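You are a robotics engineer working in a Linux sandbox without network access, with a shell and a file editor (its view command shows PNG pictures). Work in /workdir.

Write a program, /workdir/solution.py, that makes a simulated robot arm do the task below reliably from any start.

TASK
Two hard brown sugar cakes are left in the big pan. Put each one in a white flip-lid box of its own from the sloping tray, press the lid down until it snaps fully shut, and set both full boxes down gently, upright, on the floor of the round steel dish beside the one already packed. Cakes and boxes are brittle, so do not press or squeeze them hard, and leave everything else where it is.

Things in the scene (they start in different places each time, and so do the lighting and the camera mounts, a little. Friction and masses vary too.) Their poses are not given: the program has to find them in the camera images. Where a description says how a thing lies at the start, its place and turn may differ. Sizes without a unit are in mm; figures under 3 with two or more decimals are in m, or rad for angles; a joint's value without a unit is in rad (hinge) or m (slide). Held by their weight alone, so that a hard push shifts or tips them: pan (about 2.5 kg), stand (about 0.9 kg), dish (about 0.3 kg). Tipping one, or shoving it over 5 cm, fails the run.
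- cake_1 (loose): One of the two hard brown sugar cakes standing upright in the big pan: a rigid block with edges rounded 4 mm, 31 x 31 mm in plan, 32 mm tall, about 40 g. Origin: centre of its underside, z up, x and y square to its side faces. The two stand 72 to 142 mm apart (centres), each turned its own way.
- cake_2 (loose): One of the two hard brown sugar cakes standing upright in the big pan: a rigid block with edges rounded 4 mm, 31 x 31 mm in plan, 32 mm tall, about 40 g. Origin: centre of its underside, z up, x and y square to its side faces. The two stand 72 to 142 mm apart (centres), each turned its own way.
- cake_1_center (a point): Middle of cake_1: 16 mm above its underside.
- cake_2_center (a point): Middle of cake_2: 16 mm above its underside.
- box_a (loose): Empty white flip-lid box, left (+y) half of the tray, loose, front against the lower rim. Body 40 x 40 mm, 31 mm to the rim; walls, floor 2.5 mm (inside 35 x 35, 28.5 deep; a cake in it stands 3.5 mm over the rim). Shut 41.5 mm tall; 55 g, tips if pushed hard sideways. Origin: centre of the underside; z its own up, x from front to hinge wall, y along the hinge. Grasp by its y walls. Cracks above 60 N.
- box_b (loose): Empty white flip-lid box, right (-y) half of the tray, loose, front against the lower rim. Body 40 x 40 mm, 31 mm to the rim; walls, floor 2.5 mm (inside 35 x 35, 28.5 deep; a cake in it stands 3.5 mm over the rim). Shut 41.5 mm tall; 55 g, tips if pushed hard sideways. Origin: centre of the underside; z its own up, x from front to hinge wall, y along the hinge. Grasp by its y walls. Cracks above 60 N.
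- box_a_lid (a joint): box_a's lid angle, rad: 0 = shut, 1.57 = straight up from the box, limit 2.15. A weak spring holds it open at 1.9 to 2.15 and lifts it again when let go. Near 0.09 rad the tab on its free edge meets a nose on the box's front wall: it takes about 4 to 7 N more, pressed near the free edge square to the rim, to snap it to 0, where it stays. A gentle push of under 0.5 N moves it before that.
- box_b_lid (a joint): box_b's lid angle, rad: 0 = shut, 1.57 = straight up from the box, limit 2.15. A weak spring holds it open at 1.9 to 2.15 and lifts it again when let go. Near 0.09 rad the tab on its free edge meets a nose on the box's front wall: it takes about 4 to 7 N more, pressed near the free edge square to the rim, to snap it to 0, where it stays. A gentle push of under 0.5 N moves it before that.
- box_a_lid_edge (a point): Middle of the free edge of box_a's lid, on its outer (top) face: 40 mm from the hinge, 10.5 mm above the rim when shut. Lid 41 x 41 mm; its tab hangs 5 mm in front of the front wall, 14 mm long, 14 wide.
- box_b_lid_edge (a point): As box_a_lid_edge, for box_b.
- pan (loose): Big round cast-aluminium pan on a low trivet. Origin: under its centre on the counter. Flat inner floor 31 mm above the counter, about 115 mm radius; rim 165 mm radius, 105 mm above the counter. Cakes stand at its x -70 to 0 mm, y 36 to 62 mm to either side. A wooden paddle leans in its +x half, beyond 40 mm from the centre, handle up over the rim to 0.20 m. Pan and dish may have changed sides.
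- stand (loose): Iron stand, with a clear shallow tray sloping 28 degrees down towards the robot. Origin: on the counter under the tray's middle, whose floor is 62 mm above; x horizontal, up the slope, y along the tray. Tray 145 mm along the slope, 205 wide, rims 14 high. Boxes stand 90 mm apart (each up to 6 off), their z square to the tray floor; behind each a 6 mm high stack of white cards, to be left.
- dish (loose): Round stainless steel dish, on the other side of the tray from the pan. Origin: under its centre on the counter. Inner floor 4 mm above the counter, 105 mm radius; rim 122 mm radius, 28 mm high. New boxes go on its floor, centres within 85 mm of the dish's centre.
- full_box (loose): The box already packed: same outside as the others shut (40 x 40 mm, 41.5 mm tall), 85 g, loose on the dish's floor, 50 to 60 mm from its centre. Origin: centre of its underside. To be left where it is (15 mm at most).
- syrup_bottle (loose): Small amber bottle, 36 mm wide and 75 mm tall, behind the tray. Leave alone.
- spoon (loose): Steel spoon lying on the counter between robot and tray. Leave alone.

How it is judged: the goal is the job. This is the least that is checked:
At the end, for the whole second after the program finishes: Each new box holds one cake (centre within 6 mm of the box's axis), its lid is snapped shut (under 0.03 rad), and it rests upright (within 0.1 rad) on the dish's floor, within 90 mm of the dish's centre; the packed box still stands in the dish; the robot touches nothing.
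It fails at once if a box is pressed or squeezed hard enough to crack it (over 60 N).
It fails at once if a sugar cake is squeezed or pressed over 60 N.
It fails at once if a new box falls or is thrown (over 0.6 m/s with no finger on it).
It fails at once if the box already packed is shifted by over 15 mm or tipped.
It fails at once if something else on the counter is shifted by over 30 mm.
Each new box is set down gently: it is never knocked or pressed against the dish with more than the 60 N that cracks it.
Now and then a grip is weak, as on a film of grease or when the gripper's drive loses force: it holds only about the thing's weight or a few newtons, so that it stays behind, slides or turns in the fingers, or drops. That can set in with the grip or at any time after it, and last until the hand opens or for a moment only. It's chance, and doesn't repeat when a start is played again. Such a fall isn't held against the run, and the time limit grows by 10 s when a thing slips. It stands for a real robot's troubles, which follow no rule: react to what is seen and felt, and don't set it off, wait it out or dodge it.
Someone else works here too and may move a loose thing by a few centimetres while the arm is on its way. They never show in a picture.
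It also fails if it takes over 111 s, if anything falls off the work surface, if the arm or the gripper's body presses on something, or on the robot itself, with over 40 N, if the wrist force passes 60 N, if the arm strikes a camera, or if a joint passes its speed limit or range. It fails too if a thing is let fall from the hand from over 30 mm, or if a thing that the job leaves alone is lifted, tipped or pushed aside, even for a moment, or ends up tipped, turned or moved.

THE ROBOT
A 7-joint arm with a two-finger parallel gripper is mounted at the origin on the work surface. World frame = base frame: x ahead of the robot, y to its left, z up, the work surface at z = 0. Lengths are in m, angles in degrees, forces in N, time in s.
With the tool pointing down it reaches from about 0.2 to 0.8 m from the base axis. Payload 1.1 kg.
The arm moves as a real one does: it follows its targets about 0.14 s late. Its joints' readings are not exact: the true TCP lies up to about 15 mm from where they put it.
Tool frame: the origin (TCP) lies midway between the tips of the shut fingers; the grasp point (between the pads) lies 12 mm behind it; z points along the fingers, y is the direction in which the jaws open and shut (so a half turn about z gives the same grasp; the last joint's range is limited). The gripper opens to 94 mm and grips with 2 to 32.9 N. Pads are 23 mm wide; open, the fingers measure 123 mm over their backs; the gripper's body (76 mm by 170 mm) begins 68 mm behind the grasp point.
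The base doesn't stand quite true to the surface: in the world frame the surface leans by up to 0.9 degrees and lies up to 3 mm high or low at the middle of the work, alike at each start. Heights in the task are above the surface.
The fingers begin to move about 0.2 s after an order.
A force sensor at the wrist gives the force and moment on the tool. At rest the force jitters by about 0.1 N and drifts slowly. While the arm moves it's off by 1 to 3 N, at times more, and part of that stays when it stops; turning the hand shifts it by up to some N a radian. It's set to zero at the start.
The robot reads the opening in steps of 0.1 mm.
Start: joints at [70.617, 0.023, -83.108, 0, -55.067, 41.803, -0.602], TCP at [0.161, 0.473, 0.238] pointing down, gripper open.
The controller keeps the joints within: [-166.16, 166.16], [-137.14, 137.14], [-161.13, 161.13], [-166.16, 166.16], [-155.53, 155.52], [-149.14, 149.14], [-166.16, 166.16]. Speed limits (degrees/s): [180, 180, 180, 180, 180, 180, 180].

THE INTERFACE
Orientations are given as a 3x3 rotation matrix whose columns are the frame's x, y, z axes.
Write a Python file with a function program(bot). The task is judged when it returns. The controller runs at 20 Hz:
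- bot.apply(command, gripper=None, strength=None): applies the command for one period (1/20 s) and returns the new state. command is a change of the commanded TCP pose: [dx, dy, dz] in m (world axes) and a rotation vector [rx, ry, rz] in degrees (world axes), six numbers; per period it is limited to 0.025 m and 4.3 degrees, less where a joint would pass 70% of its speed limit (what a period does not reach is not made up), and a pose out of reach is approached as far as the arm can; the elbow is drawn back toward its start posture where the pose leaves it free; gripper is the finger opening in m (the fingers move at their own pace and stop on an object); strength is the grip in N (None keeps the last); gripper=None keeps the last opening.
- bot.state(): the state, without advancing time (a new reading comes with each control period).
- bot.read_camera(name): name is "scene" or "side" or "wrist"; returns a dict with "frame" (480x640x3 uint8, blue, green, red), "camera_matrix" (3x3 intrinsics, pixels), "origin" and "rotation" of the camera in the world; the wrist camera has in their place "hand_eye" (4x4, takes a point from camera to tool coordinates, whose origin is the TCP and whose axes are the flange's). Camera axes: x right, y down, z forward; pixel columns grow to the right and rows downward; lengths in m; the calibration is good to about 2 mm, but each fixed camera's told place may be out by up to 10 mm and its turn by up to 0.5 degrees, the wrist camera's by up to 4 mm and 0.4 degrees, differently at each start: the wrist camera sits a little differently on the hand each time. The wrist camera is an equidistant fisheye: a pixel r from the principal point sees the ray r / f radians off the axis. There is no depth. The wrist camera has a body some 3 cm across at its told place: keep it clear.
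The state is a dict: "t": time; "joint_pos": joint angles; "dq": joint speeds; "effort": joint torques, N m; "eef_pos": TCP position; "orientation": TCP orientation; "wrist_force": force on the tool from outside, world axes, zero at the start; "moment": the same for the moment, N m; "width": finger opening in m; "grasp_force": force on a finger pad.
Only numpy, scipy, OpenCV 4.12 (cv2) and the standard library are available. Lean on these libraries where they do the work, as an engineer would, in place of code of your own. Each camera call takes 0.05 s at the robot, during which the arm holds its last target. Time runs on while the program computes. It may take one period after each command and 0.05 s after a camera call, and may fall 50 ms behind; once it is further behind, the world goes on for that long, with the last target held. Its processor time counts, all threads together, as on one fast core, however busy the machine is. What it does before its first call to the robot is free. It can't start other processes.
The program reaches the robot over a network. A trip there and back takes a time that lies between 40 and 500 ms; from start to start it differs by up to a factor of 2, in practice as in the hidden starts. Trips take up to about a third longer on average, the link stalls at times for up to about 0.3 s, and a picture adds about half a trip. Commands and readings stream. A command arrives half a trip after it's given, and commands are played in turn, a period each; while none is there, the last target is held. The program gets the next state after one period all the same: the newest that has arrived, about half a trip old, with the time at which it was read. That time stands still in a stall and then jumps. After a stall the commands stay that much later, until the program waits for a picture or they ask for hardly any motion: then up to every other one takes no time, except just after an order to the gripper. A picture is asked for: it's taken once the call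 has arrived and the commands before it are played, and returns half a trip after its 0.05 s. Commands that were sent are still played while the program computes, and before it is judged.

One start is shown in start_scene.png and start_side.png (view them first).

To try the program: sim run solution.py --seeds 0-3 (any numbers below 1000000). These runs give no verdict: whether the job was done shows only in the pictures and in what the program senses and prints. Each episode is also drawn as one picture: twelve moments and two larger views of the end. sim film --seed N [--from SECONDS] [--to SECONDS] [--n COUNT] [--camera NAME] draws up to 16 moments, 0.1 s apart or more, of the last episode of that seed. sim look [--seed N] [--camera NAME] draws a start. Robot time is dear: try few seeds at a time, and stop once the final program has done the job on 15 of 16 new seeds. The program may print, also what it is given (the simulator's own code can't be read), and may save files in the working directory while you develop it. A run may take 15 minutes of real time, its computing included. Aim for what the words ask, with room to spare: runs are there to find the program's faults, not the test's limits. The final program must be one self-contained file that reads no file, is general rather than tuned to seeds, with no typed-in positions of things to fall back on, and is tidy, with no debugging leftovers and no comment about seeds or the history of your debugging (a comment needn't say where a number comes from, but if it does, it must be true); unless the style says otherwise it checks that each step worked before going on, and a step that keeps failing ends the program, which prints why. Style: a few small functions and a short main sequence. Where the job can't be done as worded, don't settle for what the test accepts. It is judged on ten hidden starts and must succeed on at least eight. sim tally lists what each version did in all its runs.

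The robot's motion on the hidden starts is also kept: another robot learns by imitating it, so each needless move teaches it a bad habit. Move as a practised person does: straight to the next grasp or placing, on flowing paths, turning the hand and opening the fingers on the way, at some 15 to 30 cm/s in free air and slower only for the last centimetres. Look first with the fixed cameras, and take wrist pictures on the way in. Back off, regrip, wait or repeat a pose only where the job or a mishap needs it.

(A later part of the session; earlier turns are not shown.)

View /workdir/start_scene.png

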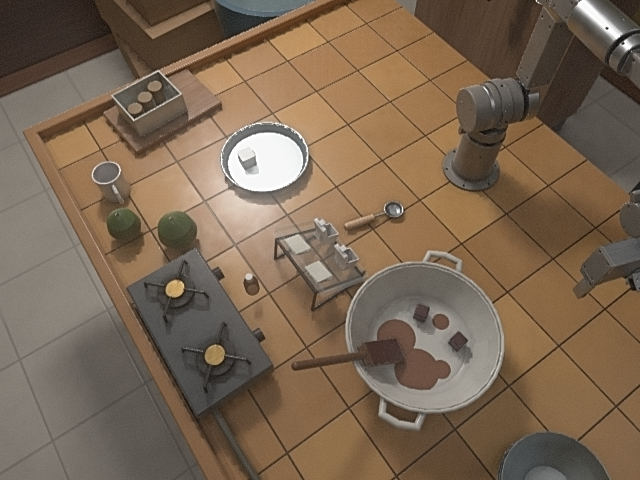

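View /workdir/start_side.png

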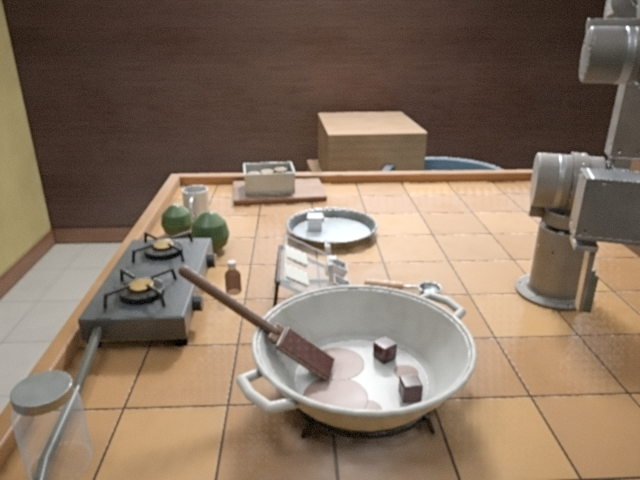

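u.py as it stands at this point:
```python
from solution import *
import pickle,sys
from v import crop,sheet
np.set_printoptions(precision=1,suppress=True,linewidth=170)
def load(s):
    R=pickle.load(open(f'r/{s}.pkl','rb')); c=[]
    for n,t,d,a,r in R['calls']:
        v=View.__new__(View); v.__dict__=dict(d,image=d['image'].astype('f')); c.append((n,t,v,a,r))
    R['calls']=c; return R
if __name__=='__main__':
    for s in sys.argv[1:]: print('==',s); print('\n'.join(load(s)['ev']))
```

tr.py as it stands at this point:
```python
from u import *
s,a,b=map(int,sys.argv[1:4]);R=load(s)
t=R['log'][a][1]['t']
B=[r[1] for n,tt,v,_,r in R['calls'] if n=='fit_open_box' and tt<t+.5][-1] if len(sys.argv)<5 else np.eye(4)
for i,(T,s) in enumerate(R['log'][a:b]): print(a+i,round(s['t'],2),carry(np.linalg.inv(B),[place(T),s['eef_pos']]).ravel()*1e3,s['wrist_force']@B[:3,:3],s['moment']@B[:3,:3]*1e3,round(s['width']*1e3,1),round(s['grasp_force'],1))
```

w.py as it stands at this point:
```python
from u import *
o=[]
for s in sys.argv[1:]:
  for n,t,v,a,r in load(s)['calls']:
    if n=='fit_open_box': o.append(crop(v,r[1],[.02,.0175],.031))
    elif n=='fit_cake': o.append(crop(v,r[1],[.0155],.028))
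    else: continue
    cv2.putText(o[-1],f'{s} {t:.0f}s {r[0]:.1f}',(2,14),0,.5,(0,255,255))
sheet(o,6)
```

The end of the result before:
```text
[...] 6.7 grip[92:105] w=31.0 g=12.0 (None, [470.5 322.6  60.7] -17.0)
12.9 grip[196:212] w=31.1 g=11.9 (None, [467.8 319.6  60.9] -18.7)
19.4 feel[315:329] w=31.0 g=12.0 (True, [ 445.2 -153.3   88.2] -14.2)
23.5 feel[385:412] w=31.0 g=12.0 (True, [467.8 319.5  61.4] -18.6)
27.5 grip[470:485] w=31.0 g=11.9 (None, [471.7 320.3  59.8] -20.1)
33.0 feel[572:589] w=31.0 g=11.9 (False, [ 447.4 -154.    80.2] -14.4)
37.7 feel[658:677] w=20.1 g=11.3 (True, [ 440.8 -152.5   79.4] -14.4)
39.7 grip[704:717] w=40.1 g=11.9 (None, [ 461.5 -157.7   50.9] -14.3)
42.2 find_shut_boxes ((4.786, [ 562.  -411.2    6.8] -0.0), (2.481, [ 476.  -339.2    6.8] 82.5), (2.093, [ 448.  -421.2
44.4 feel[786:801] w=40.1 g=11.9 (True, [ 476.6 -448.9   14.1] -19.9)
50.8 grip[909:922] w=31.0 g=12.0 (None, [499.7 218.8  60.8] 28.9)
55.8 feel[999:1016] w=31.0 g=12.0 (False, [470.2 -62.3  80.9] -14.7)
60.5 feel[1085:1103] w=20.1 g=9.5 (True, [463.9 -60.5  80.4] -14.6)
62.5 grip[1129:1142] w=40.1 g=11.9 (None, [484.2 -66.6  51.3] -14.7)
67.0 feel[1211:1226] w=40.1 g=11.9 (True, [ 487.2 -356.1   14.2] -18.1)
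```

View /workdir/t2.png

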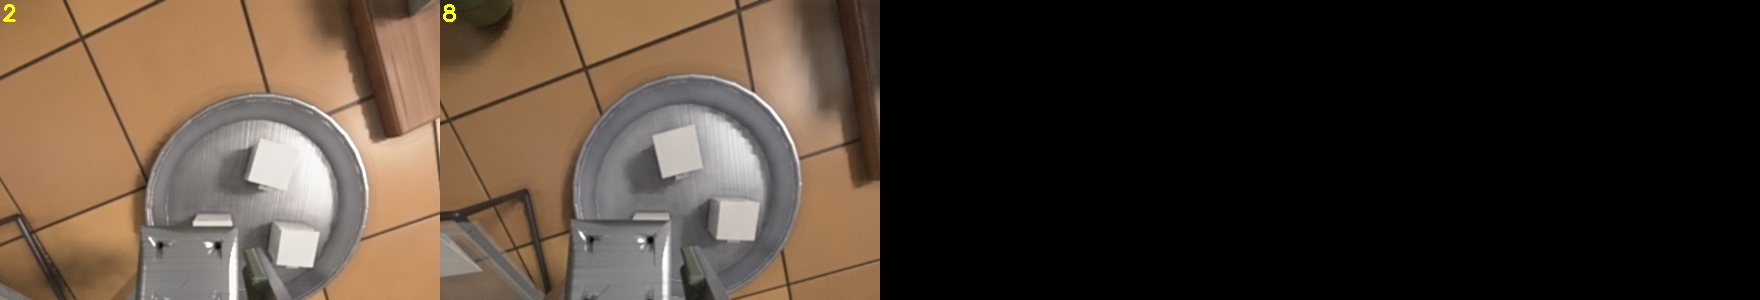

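```bash
cd /workdir; python3 u.py 8 | head -24 | cut -c1-130; python3 tr.py 8 100 120 w|cut -c1-120; python3 tr.py 8 205 216 w|cut -c1-120; python3 tr.py 8 312 333|cut -c1-110;python3 tr.py 8 572 590|cut -c1-110; python3 tr.py 2 720 742|cut -c1-80; python3 w.py 8
```

View /workdir/t.png

```text
== 8
0.0 find_shut_boxes ((2.388, [ 578. -364.    4.] 82.5), (2.155, [ 424. -346.    4.] 45.0), (2.141, [ 570. -408.    4.] 82.5))
2.7 fit_round [530.6 264.7   9.9]
2.7 find_cakes ((1.107, [474.6 322.7  40.9] 80.0), (0.980, [500.6 216.7  40.9] 30.0), (0.118, [586.6 248.7  40.9] 30.0))
4.6 find_cakes ((1.128, [470.3 321.4  40.9] 70.0), (0.332, [498.6 216.9  40.9] 30.0), (0.035, [561.4 250.5  40.9] 40.0))
4.6 fit_cake (2.811, [469.8 322.5  39.6] 73.0)
6.7 grip[92:105] w=31.0 g=12.0 (None, [470.5 322.6  60.7] -17.0)
7.2 SLIP [467.1 320.3  85.2] -17.0
8.7 find_cakes ((1.115, [466.6 320.7  40.9] 80.0), (0.877, [498.6 218.7  40.9] 40.0), (0.097, [576.6 252.7  40.9] 30.0))
8.7 find_cakes ()
8.7 find_cakes ((0.013, [379.4 -19.8 -30. ] 66.7), (0.000, [342.2  -7.8 -50.7] 44.8))
8.7 find_cakes ((1.048, [467.1 322.3   4.9] 70.0), (0.802, [503.1 208.3   4.9] 20.0), (0.033, [601.1 232.3   4.9] 30.0))
10.6 find_cakes ((1.117, [468.2 318.3  40.9] 70.0), (0.317, [498.8 215.5  40.9] 40.0), (0.023, [523.  341.2  40.9] 20.0))
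10.6 fit_cake (2.795, [467.5 319.   39.8] 71.4)
12.9 grip[196:212] w=31.1 g=11.9 (None, [467.8 319.6  60.9] -18.7)
16.0 fit_open_box (1.672, [ 463.1 -158.8   46.9] -14.4)
17.0 fit_open_box (1.753, [ 462.8 -158.    47.9] -14.2)
19.4 feel[315:329] w=31.0 g=12.0 (True, [ 445.2 -153.3   88.2] -14.2)
23.5 feel[385:412] w=31.0 g=12.0 (True, [467.8 319.5  61.4] -18.6)
25.3 find_cakes ((1.113, [471.9 319.6  39.8] -18.6), (0.725, [498.1 215.8  39.8] 31.4), (0.023, [522.5 338.4  39.8] 31.4))
25.3 fit_cake (2.926, [471.3 319.9  38.7] -20.1)
27.5 grip[470:485] w=31.0 g=11.9 (None, [471.7 320.3  59.8] -20.1)
30.6 fit_open_box (1.863, [ 463.  -158.4   46.4] -14.3)
33.0 feel[572:589] w=31.0 g=11.9 (False, [ 447.4 -154.    80.2] -14.4)
100 6.5 [469.8 322.5  59.6 470.4 322.6  60.7] [0.1 0.8 0.2] [10.6  9.3  3.6] 41.4 0.0
101 6.54 [469.8 322.5  59.6 470.5 322.6  60.7] [-0.   0.8 -0. ] [13.   4.3  6.4] 34.4 0.0
102 6.59 [469.8 322.5  59.6 470.5 322.6  60.7] [0.1 0.7 0.4] [ 10.6 -20.9   0.5] 31.0 12.0
103 6.65 [469.8 322.5  59.6 470.5 322.6  60.7] [-0.   0.7  0.3] [ 18.2 -20.1   9. ] 31.0 12.0
104 6.69 [469.8 322.5  59.6 470.5 322.6  60.7] [-0.   0.8  0.3] [ 23.5 -19.9   1.9] 31.0 12.0
105 6.74 [469.8 322.5  60.6 470.5 322.6  60.7] [0.1 0.8 0.4] [ 11.  -18.8   9.5] 31.0 12.0
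106 6.8 [469.8 322.5  63.5 470.6 322.7  60.7] [-0.2  0.7  0.1] [-6.2 18.7  5.3] 31.0 2.8
107 6.83 [469.8 322.5  68.3 470.6 322.7  60.7] [-0.1  0.8 -0. ] [ 3.8 16.6  2.8] 31.0 1.3
108 6.9 [469.8 322.5  75.1 470.6 322.7  60.7] [-0.2  0.7  0.1] [-7.8 13.1 10.7] 31.0 1.0
109 6.95 [469.8 322.5  83.9 470.6 322.7  60.7] [-0.1  0.6  0. ] [-2.6  8.9  9. ] 31.0 1.0
110 7.0 [469.8 322.5  94.6 470.6 322.7  60.7] [-0.1  0.7  0.1] [-8.1 13.   6.3] 31.0 0.9
111 7.05 [469.8 322.5 107.2 470.6 322.7  60.7] [-0.1  0.8  0.1] [-3.  15.3  8.7] 31.0 0.9
112 7.1 [469.8 322.  119.2 470.2 322.5  60.7] [0.2 1.7 0.1] [ 50.6 -43.2  10.9] 31.1 0.9
113 7.15 [469.4 320.  129.1 468.  321.   61.3] [-0.1  1.  -0.5] [26.5 -2.6 14.9] 31.0 1.0
114 7.2 [468.8 316.5 137.4 466.2 319.7  65.4] [-1.4  0.8 -1.2] [-10.5  41.    9.7] 31.1 0.9
115 7.24 [467.9 311.6 144.3 466.  319.6  72. ] [-0.8 -0.1 -1.8] [-10.1  31.6   6.8] 30.8 0.9
116 7.35 [466.8 305.1 150.9 468.5 321.2  98.6] [-0.3  1.3 -2. ] [14.1 -2.3  1.8] 4.4 0.0
117 7.4 [466.8 305.1 153.6 469.5 321.9 112. ] [-1.7  1.  -1. ] [ 30.6 -24.3   3.5] 1.5 0.0
118 7.43 [466.8 305.1 158.2 469.7 321.9 120.2] [-1.4  1.4 -0.3] [57.4  2.1  1.8] 0.8 0.0
119 7.5 [466.8 305.1 164.6 469.  319.8 133.9] [-0.   2.3  2.7] [ 43.3 -14.    7.5] 0.4 0.0
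205 12.57 [467.5 319.   59.8 467.5 319.4  61.2] [-0.2  0.8 -0.3] [ 6.1  7.9 13.7] 47.0 0.0
206 12.62 [467.5 319.   59.8 467.5 319.5  61. ] [-0.1  0.9 -0.1] [10.1  2.3  9.1] 47.0 0.0
207 12.68 [467.5 319.   59.8 467.7 319.5  60.9] [-0.2  0.9  0.2] [ 8.2 -4.7 14. ] 42.6 0.0
208 12.72 [467.5 319.   59.8 467.8 319.6  60.9] [0.1 0.8 0.1] [ 8.8  6.5 11.7] 34.4 0.0
209 12.78 [467.5 319.   59.8 467.8 319.6  60.9] [-0.1  0.8  0.3] [13.6  3.9  6.4] 31.1 11.9
210 12.82 [467.5 319.   59.8 467.8 319.6  60.9] [-0.1  0.7  0.3] [4.2 5.9 2.5] 31.1 11.9
211 12.86 [467.5 319.   59.8 467.8 319.6  60.9] [-0.   0.7  0.3] [-5.1  7.3  7.6] 31.1 11.9
212 12.93 [467.5 319.   60.8 467.8 319.6  60.9] [-0.   0.8  0.3] [ 6.6  1.6 10.8] 31.1 11.9
213 12.97 [467.5 319.   63.8 467.8 319.6  60.9] [-0.   0.8  0.2] [ 4.7 12.5  6.7] 31.1 11.9
214 13.02 [467.5 319.   68.8 467.8 319.6  60.9] [-0.   0.7  0.2] [ 1.3 21.4 13.1] 31.1 11.9
215 13.06 [467.5 319.   75.8 467.8 319.7  60.9] [-0.   0.6  0.1] [-0.3 14.8  5.3] 31.1 11.9
312 18.58 [-1.3  0.  57.  -1.2 -0.7 61. ] [-0.1  1.1 -0.6] [ -5.6 308.7  15.5] 31.1 11.9
313 18.64 [-1.3  0.  57.  -0.9 -0.5 59.3] [-0.5  1.1 -0.9] [ -2.8 315.9  18.1] 31.1 11.9
314 18.68 [-1.3  0.  57.  -0.7 -0.2 58.8] [-0.6  1.  -0.7] [ 10.3 311.6  17.1] 31.1 11.9
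315 18.74 [-1.3 -0.  55.  -0.3 -0.  58.5] [-0.8  0.7 -0.6] [  4.6 311.6   5.1] 31.1 11.9
316 18.79 [-1.3  0.  53.   0.   0.  58.5] [-0.5  0.8 -0.6] [  0.8 311.3   3.5] 31.1 11.9
317 18.82 [-1.3 -0.  51.   0.2  0.  58.5] [-0.6  0.9 -0.4] [  2.8 311.1   9.2] 31.1 11.9
318 18.88 [-1.3 -0.  49.   0.3  0.1 58.5] [-0.7  0.8 -0.6] [ -3.6 316.   11.6] 31.1 11.9
319 18.93 [-1.3  0.  47.   0.5  0.1 58.5] [-0.9  0.8 -0.4] [ -3.6 321.8  12.1] 31.1 11.9
320 18.99 [-1.3  0.  45.   0.8  0.1 58.2] [-1.   0.9  0. ] [ 11.6 326.8   1.1] 31.1 11.9
321 19.04 [-1.3  0.  43.   1.3 -0.1 57.1] [-0.7  0.5 -0. ] [  0.3 308.5   9.7] 31.1 11.9
322 19.09 [-1.3 -0.  41.   1.5 -0.2 55.5] [-0.9  0.5 -0.1] [  2.3 305.4  11.7] 31.1 11.9
323 19.14 [-1.3 -0.  39.   1.7 -0.  53.7] [-0.7  0.4  0.2] [ -3.4 311.9   9.9] 31.1 11.9
324 19.18 [-1.3  0.  37.   1.8  0.1 52.1] [-1.   0.7 -0.3] [  7.7 317.7   6.8] 31.1 11.9
325 19.23 [-1.3  0.  35.   1.9  0.2 50.1] [-0.9  1.4 -0.6] [  1.3 310.5   9. ] 31.1 11.9
326 19.29 [-1.3  0.  33.   1.9  0.2 47.7] [-0.7  1.1  2.5] [ 43.7 317.9  17.3] 31.1 11.9
327 19.34 [-1.3 -0.  32.4  2.1  0.3 45.9] [-0.3  0.9  8.7] [ 77.7 224.4  -3.7] 31.0 12.0
328 19.39 [-1.3 -0.  48.2  2.9  0.2 44.2] [0.4 1.7 8.1] [156.4 100.2   2.8] 31.0 12.0
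329 19.44 [-1.3  0.  49.2  3.2  0.2 42.2] [-0.   1.   0.4] [ -0.1 246.9   9.9] 31.0 12.0
330 19.49 [-1.3 -0.  52.1  1.5  0.3 39.6] [-1.4  1.6 -0.4] [  0.7 400.7  10.6] 31.0 12.0
331 19.54 [-1.3  0.  57.1 -0.3  0.5 36.9] [-0.6  1.2 -0.9] [ -4.2 420.6  16.7] 31.0 12.0
332 19.57 [-1.3 -0.  64.  -1.1  0.5 35.5] [-0.8  1.1 -1.5] [ -1.4 378.8   9.6] 31.0 12.0
572 32.23 [-1.2 -0.  55.  -1.3  0.2 57.7] [-0.5  0.5 -0.3] [  3.2 304.3  11.8] 31.0 11.9
573 32.27 [-1.2  0.  53.  -0.9  0.3 57.7] [-0.5  0.6 -0.5] [  7.1 311.6   9.3] 31.0 11.9
574 32.33 [-1.2  0.  51.  -0.7  0.4 57.8] [-0.5  0.6 -0.7] [  1.8 313.3   4.9] 31.0 11.9
575 32.38 [-1.2  0.  49.  -0.6  0.5 57.8] [-0.6  0.8 -0.3] [  2.8 309.6   5.4] 31.0 11.9
576 32.42 [-1.2 -0.  47.  -0.5  0.5 57.8] [-1.   0.5 -0.5] [ -2.6 327.   12.1] 31.0 11.9
577 32.48 [-1.2  0.  45.  -0.3  0.5 57.4] [-0.9  0.8 -0.3] [  3.5 312.1   4.6] 31.0 11.9
578 32.52 [-1.2 -0.  43.   0.1  0.5 56.4] [-1.2  0.9 -0.6] [ -1.  306.9   4.6] 31.0 11.9
579 32.58 [-1.2 -0.  41.   0.4  0.4 54.8] [-0.9  1.2 -0.8] [ -6.9 312.8  14.2] 31.0 11.9
580 32.62 [-1.2 -0.  39.   0.4  0.4 53. ] [-0.8  0.9 -0.8] [ -3.4 316.8   6.8] 31.0 11.9
581 32.67 [-1.2 -0.  37.   0.5  0.3 51. ] [-0.4  1.1  0.4] [ -3.2 313.9  10. ] 31.0 11.9
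582 32.71 [-1.2 -0.  35.   0.6  0.3 49.7] [0.1 0.4 0.1] [ -0.7 314.3   9.8] 31.0 11.9
583 32.77 [-1.2 -0.  33.   0.7  0.2 47.1] [ 0.2 -0.1 -0.5] [  6.3 309.3   9.7] 31.0 11.9
584 32.83 [-1.2 -0.  32.   0.9  0.1 45.2] [-0.6  0.2 -0.6] [ -2.  313.2   4. ] 31.0 11.9
585 32.88 [-1.2 -0.  32.   1.1  0.  43.3] [-0.4  0.2 -0.5] [ -7.5 304.9   3.1] 31.0 11.9
586 32.92 [-1.2 -0.  32.   1.2  0.  41.3] [-0.5  0.8 -0.4] [ -4.4 311.6   8.5] 31.0 11.9
587 32.98 [-1.2 -0.  32.   1.5  0.2 39.4] [-0.5  0.4 -0.3] [  8.6 308.    5.8] 31.0 11.9
588 33.02 [-1.2 -0.  32.   1.6  0.3 37.5] [-0.3  0.8 -0.1] [ -0.6 317.4   7.5] 31.0 11.9
589 33.06 [-1.2 -0.  32.   1.6  0.3 36.3] [-0.4  0.7 -0.6] [ -1.5 308.   10.3] 31.0 11.9
720 38.85 [-6.  -0.  41.5 -0.9 -0.  49.5] [-0.2 -0.5 -0.4] [  5.3 233.9   3.5] 1
721 38.9 [-6.  -0.  41.  -3.6  0.2 47.6] [-0.5 -0.2  0.2] [  2.2 248.9  -3.7] 19
722 38.95 [-6.  -0.  40.5 -5.6  0.3 46.1] [ 0.1 -0.6  0.1] [ -5.1 257.4  -1.2] 1
723 39.0 [-6.  -0.  40.  -6.7  0.3 45.2] [-0.3 -0.   0.2] [  0.2 250.8  -1.1] 19
724 39.04 [-6.  -0.  39.5 -7.   0.3 44.8] [-0.3 -0.3  0.2] [  5.8 248.5   0.7] 1
725 39.1 [-6.  -0.  39.  -6.7  0.4 44.6] [-0.8 -0.3  0.4] [  5.6 391.1  21.4] 19
726 39.15 [-6.  -0.  38.5 -6.1  0.5 44.5] [-1.   0.   0.8] [ 16.6 449.2  23.6] 1
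727 39.2 [-6.  -0.  38.  -5.4  0.6 44.4] [-1.3  0.2  1.6] [ 84.7 473.9  20.5] 20
728 39.25 [-6.  -0.  37.5 -4.7  0.6 44.3] [-1.5  0.2  2.5] [136.1 535.7  27.4] 2
729 39.3 [-6.  -0.  37.4 -4.7  0.7 43.8] [-2.2  0.3  4.2] [200.3 668.8  31.7] 20
730 39.35 [-6.  -0.  37.2 -4.9  0.7 43.2] [-2.2  0.3  5.2] [205.6 757.4  43.7] 2
731 39.39 [-6.  -0.  37.  -5.   0.7 42.5] [-1.4 -0.1  0.9] [ 19.3 420.2  17.1] 2
732 39.45 [-6.  -0.  36.9 -3.9  0.9 41.5] [ 0.1 -0.   0.5] [  3.9 323.7   6.7] 1
733 39.5 [-6.   0.  36.8 -4.   1.  41. ] [-1.   0.9 14.4] [443.3 428.5  12.8] 20
734 39.54 [-6.   0.  44.6 -4.   0.9 40.8] [-1.8  0.9 25.2] [432.5 581.8   8.4] 2
735 39.6 [-5.2 -0.  45.1 -3.8  1.  40.6] [-1.5  0.7 26. ] [437.3 486.7 -13. ] 20
736 39.65 [-3.  -0.  46.5 -3.2  1.1 40.4] [-0.9  0.5 25.3] [339.4 477.4 -63.2] 2
737 39.69 [-0.8  0.  48.  -3.   1.1 40.2] [-1.   0.5 28.1] [295.  472.  -93.5] 2
738 39.75 [ 0.   0.  48.5 -2.7  1.1 40.1] [-0.8  0.3 29.3] [ 247.6  453.4 -102.4
739 39.8 [ 0.   0.  48.5 -2.6  1.1 40. ] [-0.9  0.1 30.3] [ 214.4  447.7 -120.7]
740 39.85 [ 0.   0.  48.5 -2.4  1.1 39.9] [-0.8  0.  30.5] [ 176.3  425.6 -134.2
741 39.9 [ 0.   0.  48.5 -2.4  1.1 39.9] [-0.8  0.1 28.1] [ 196.2  390.6 -131.4]
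```

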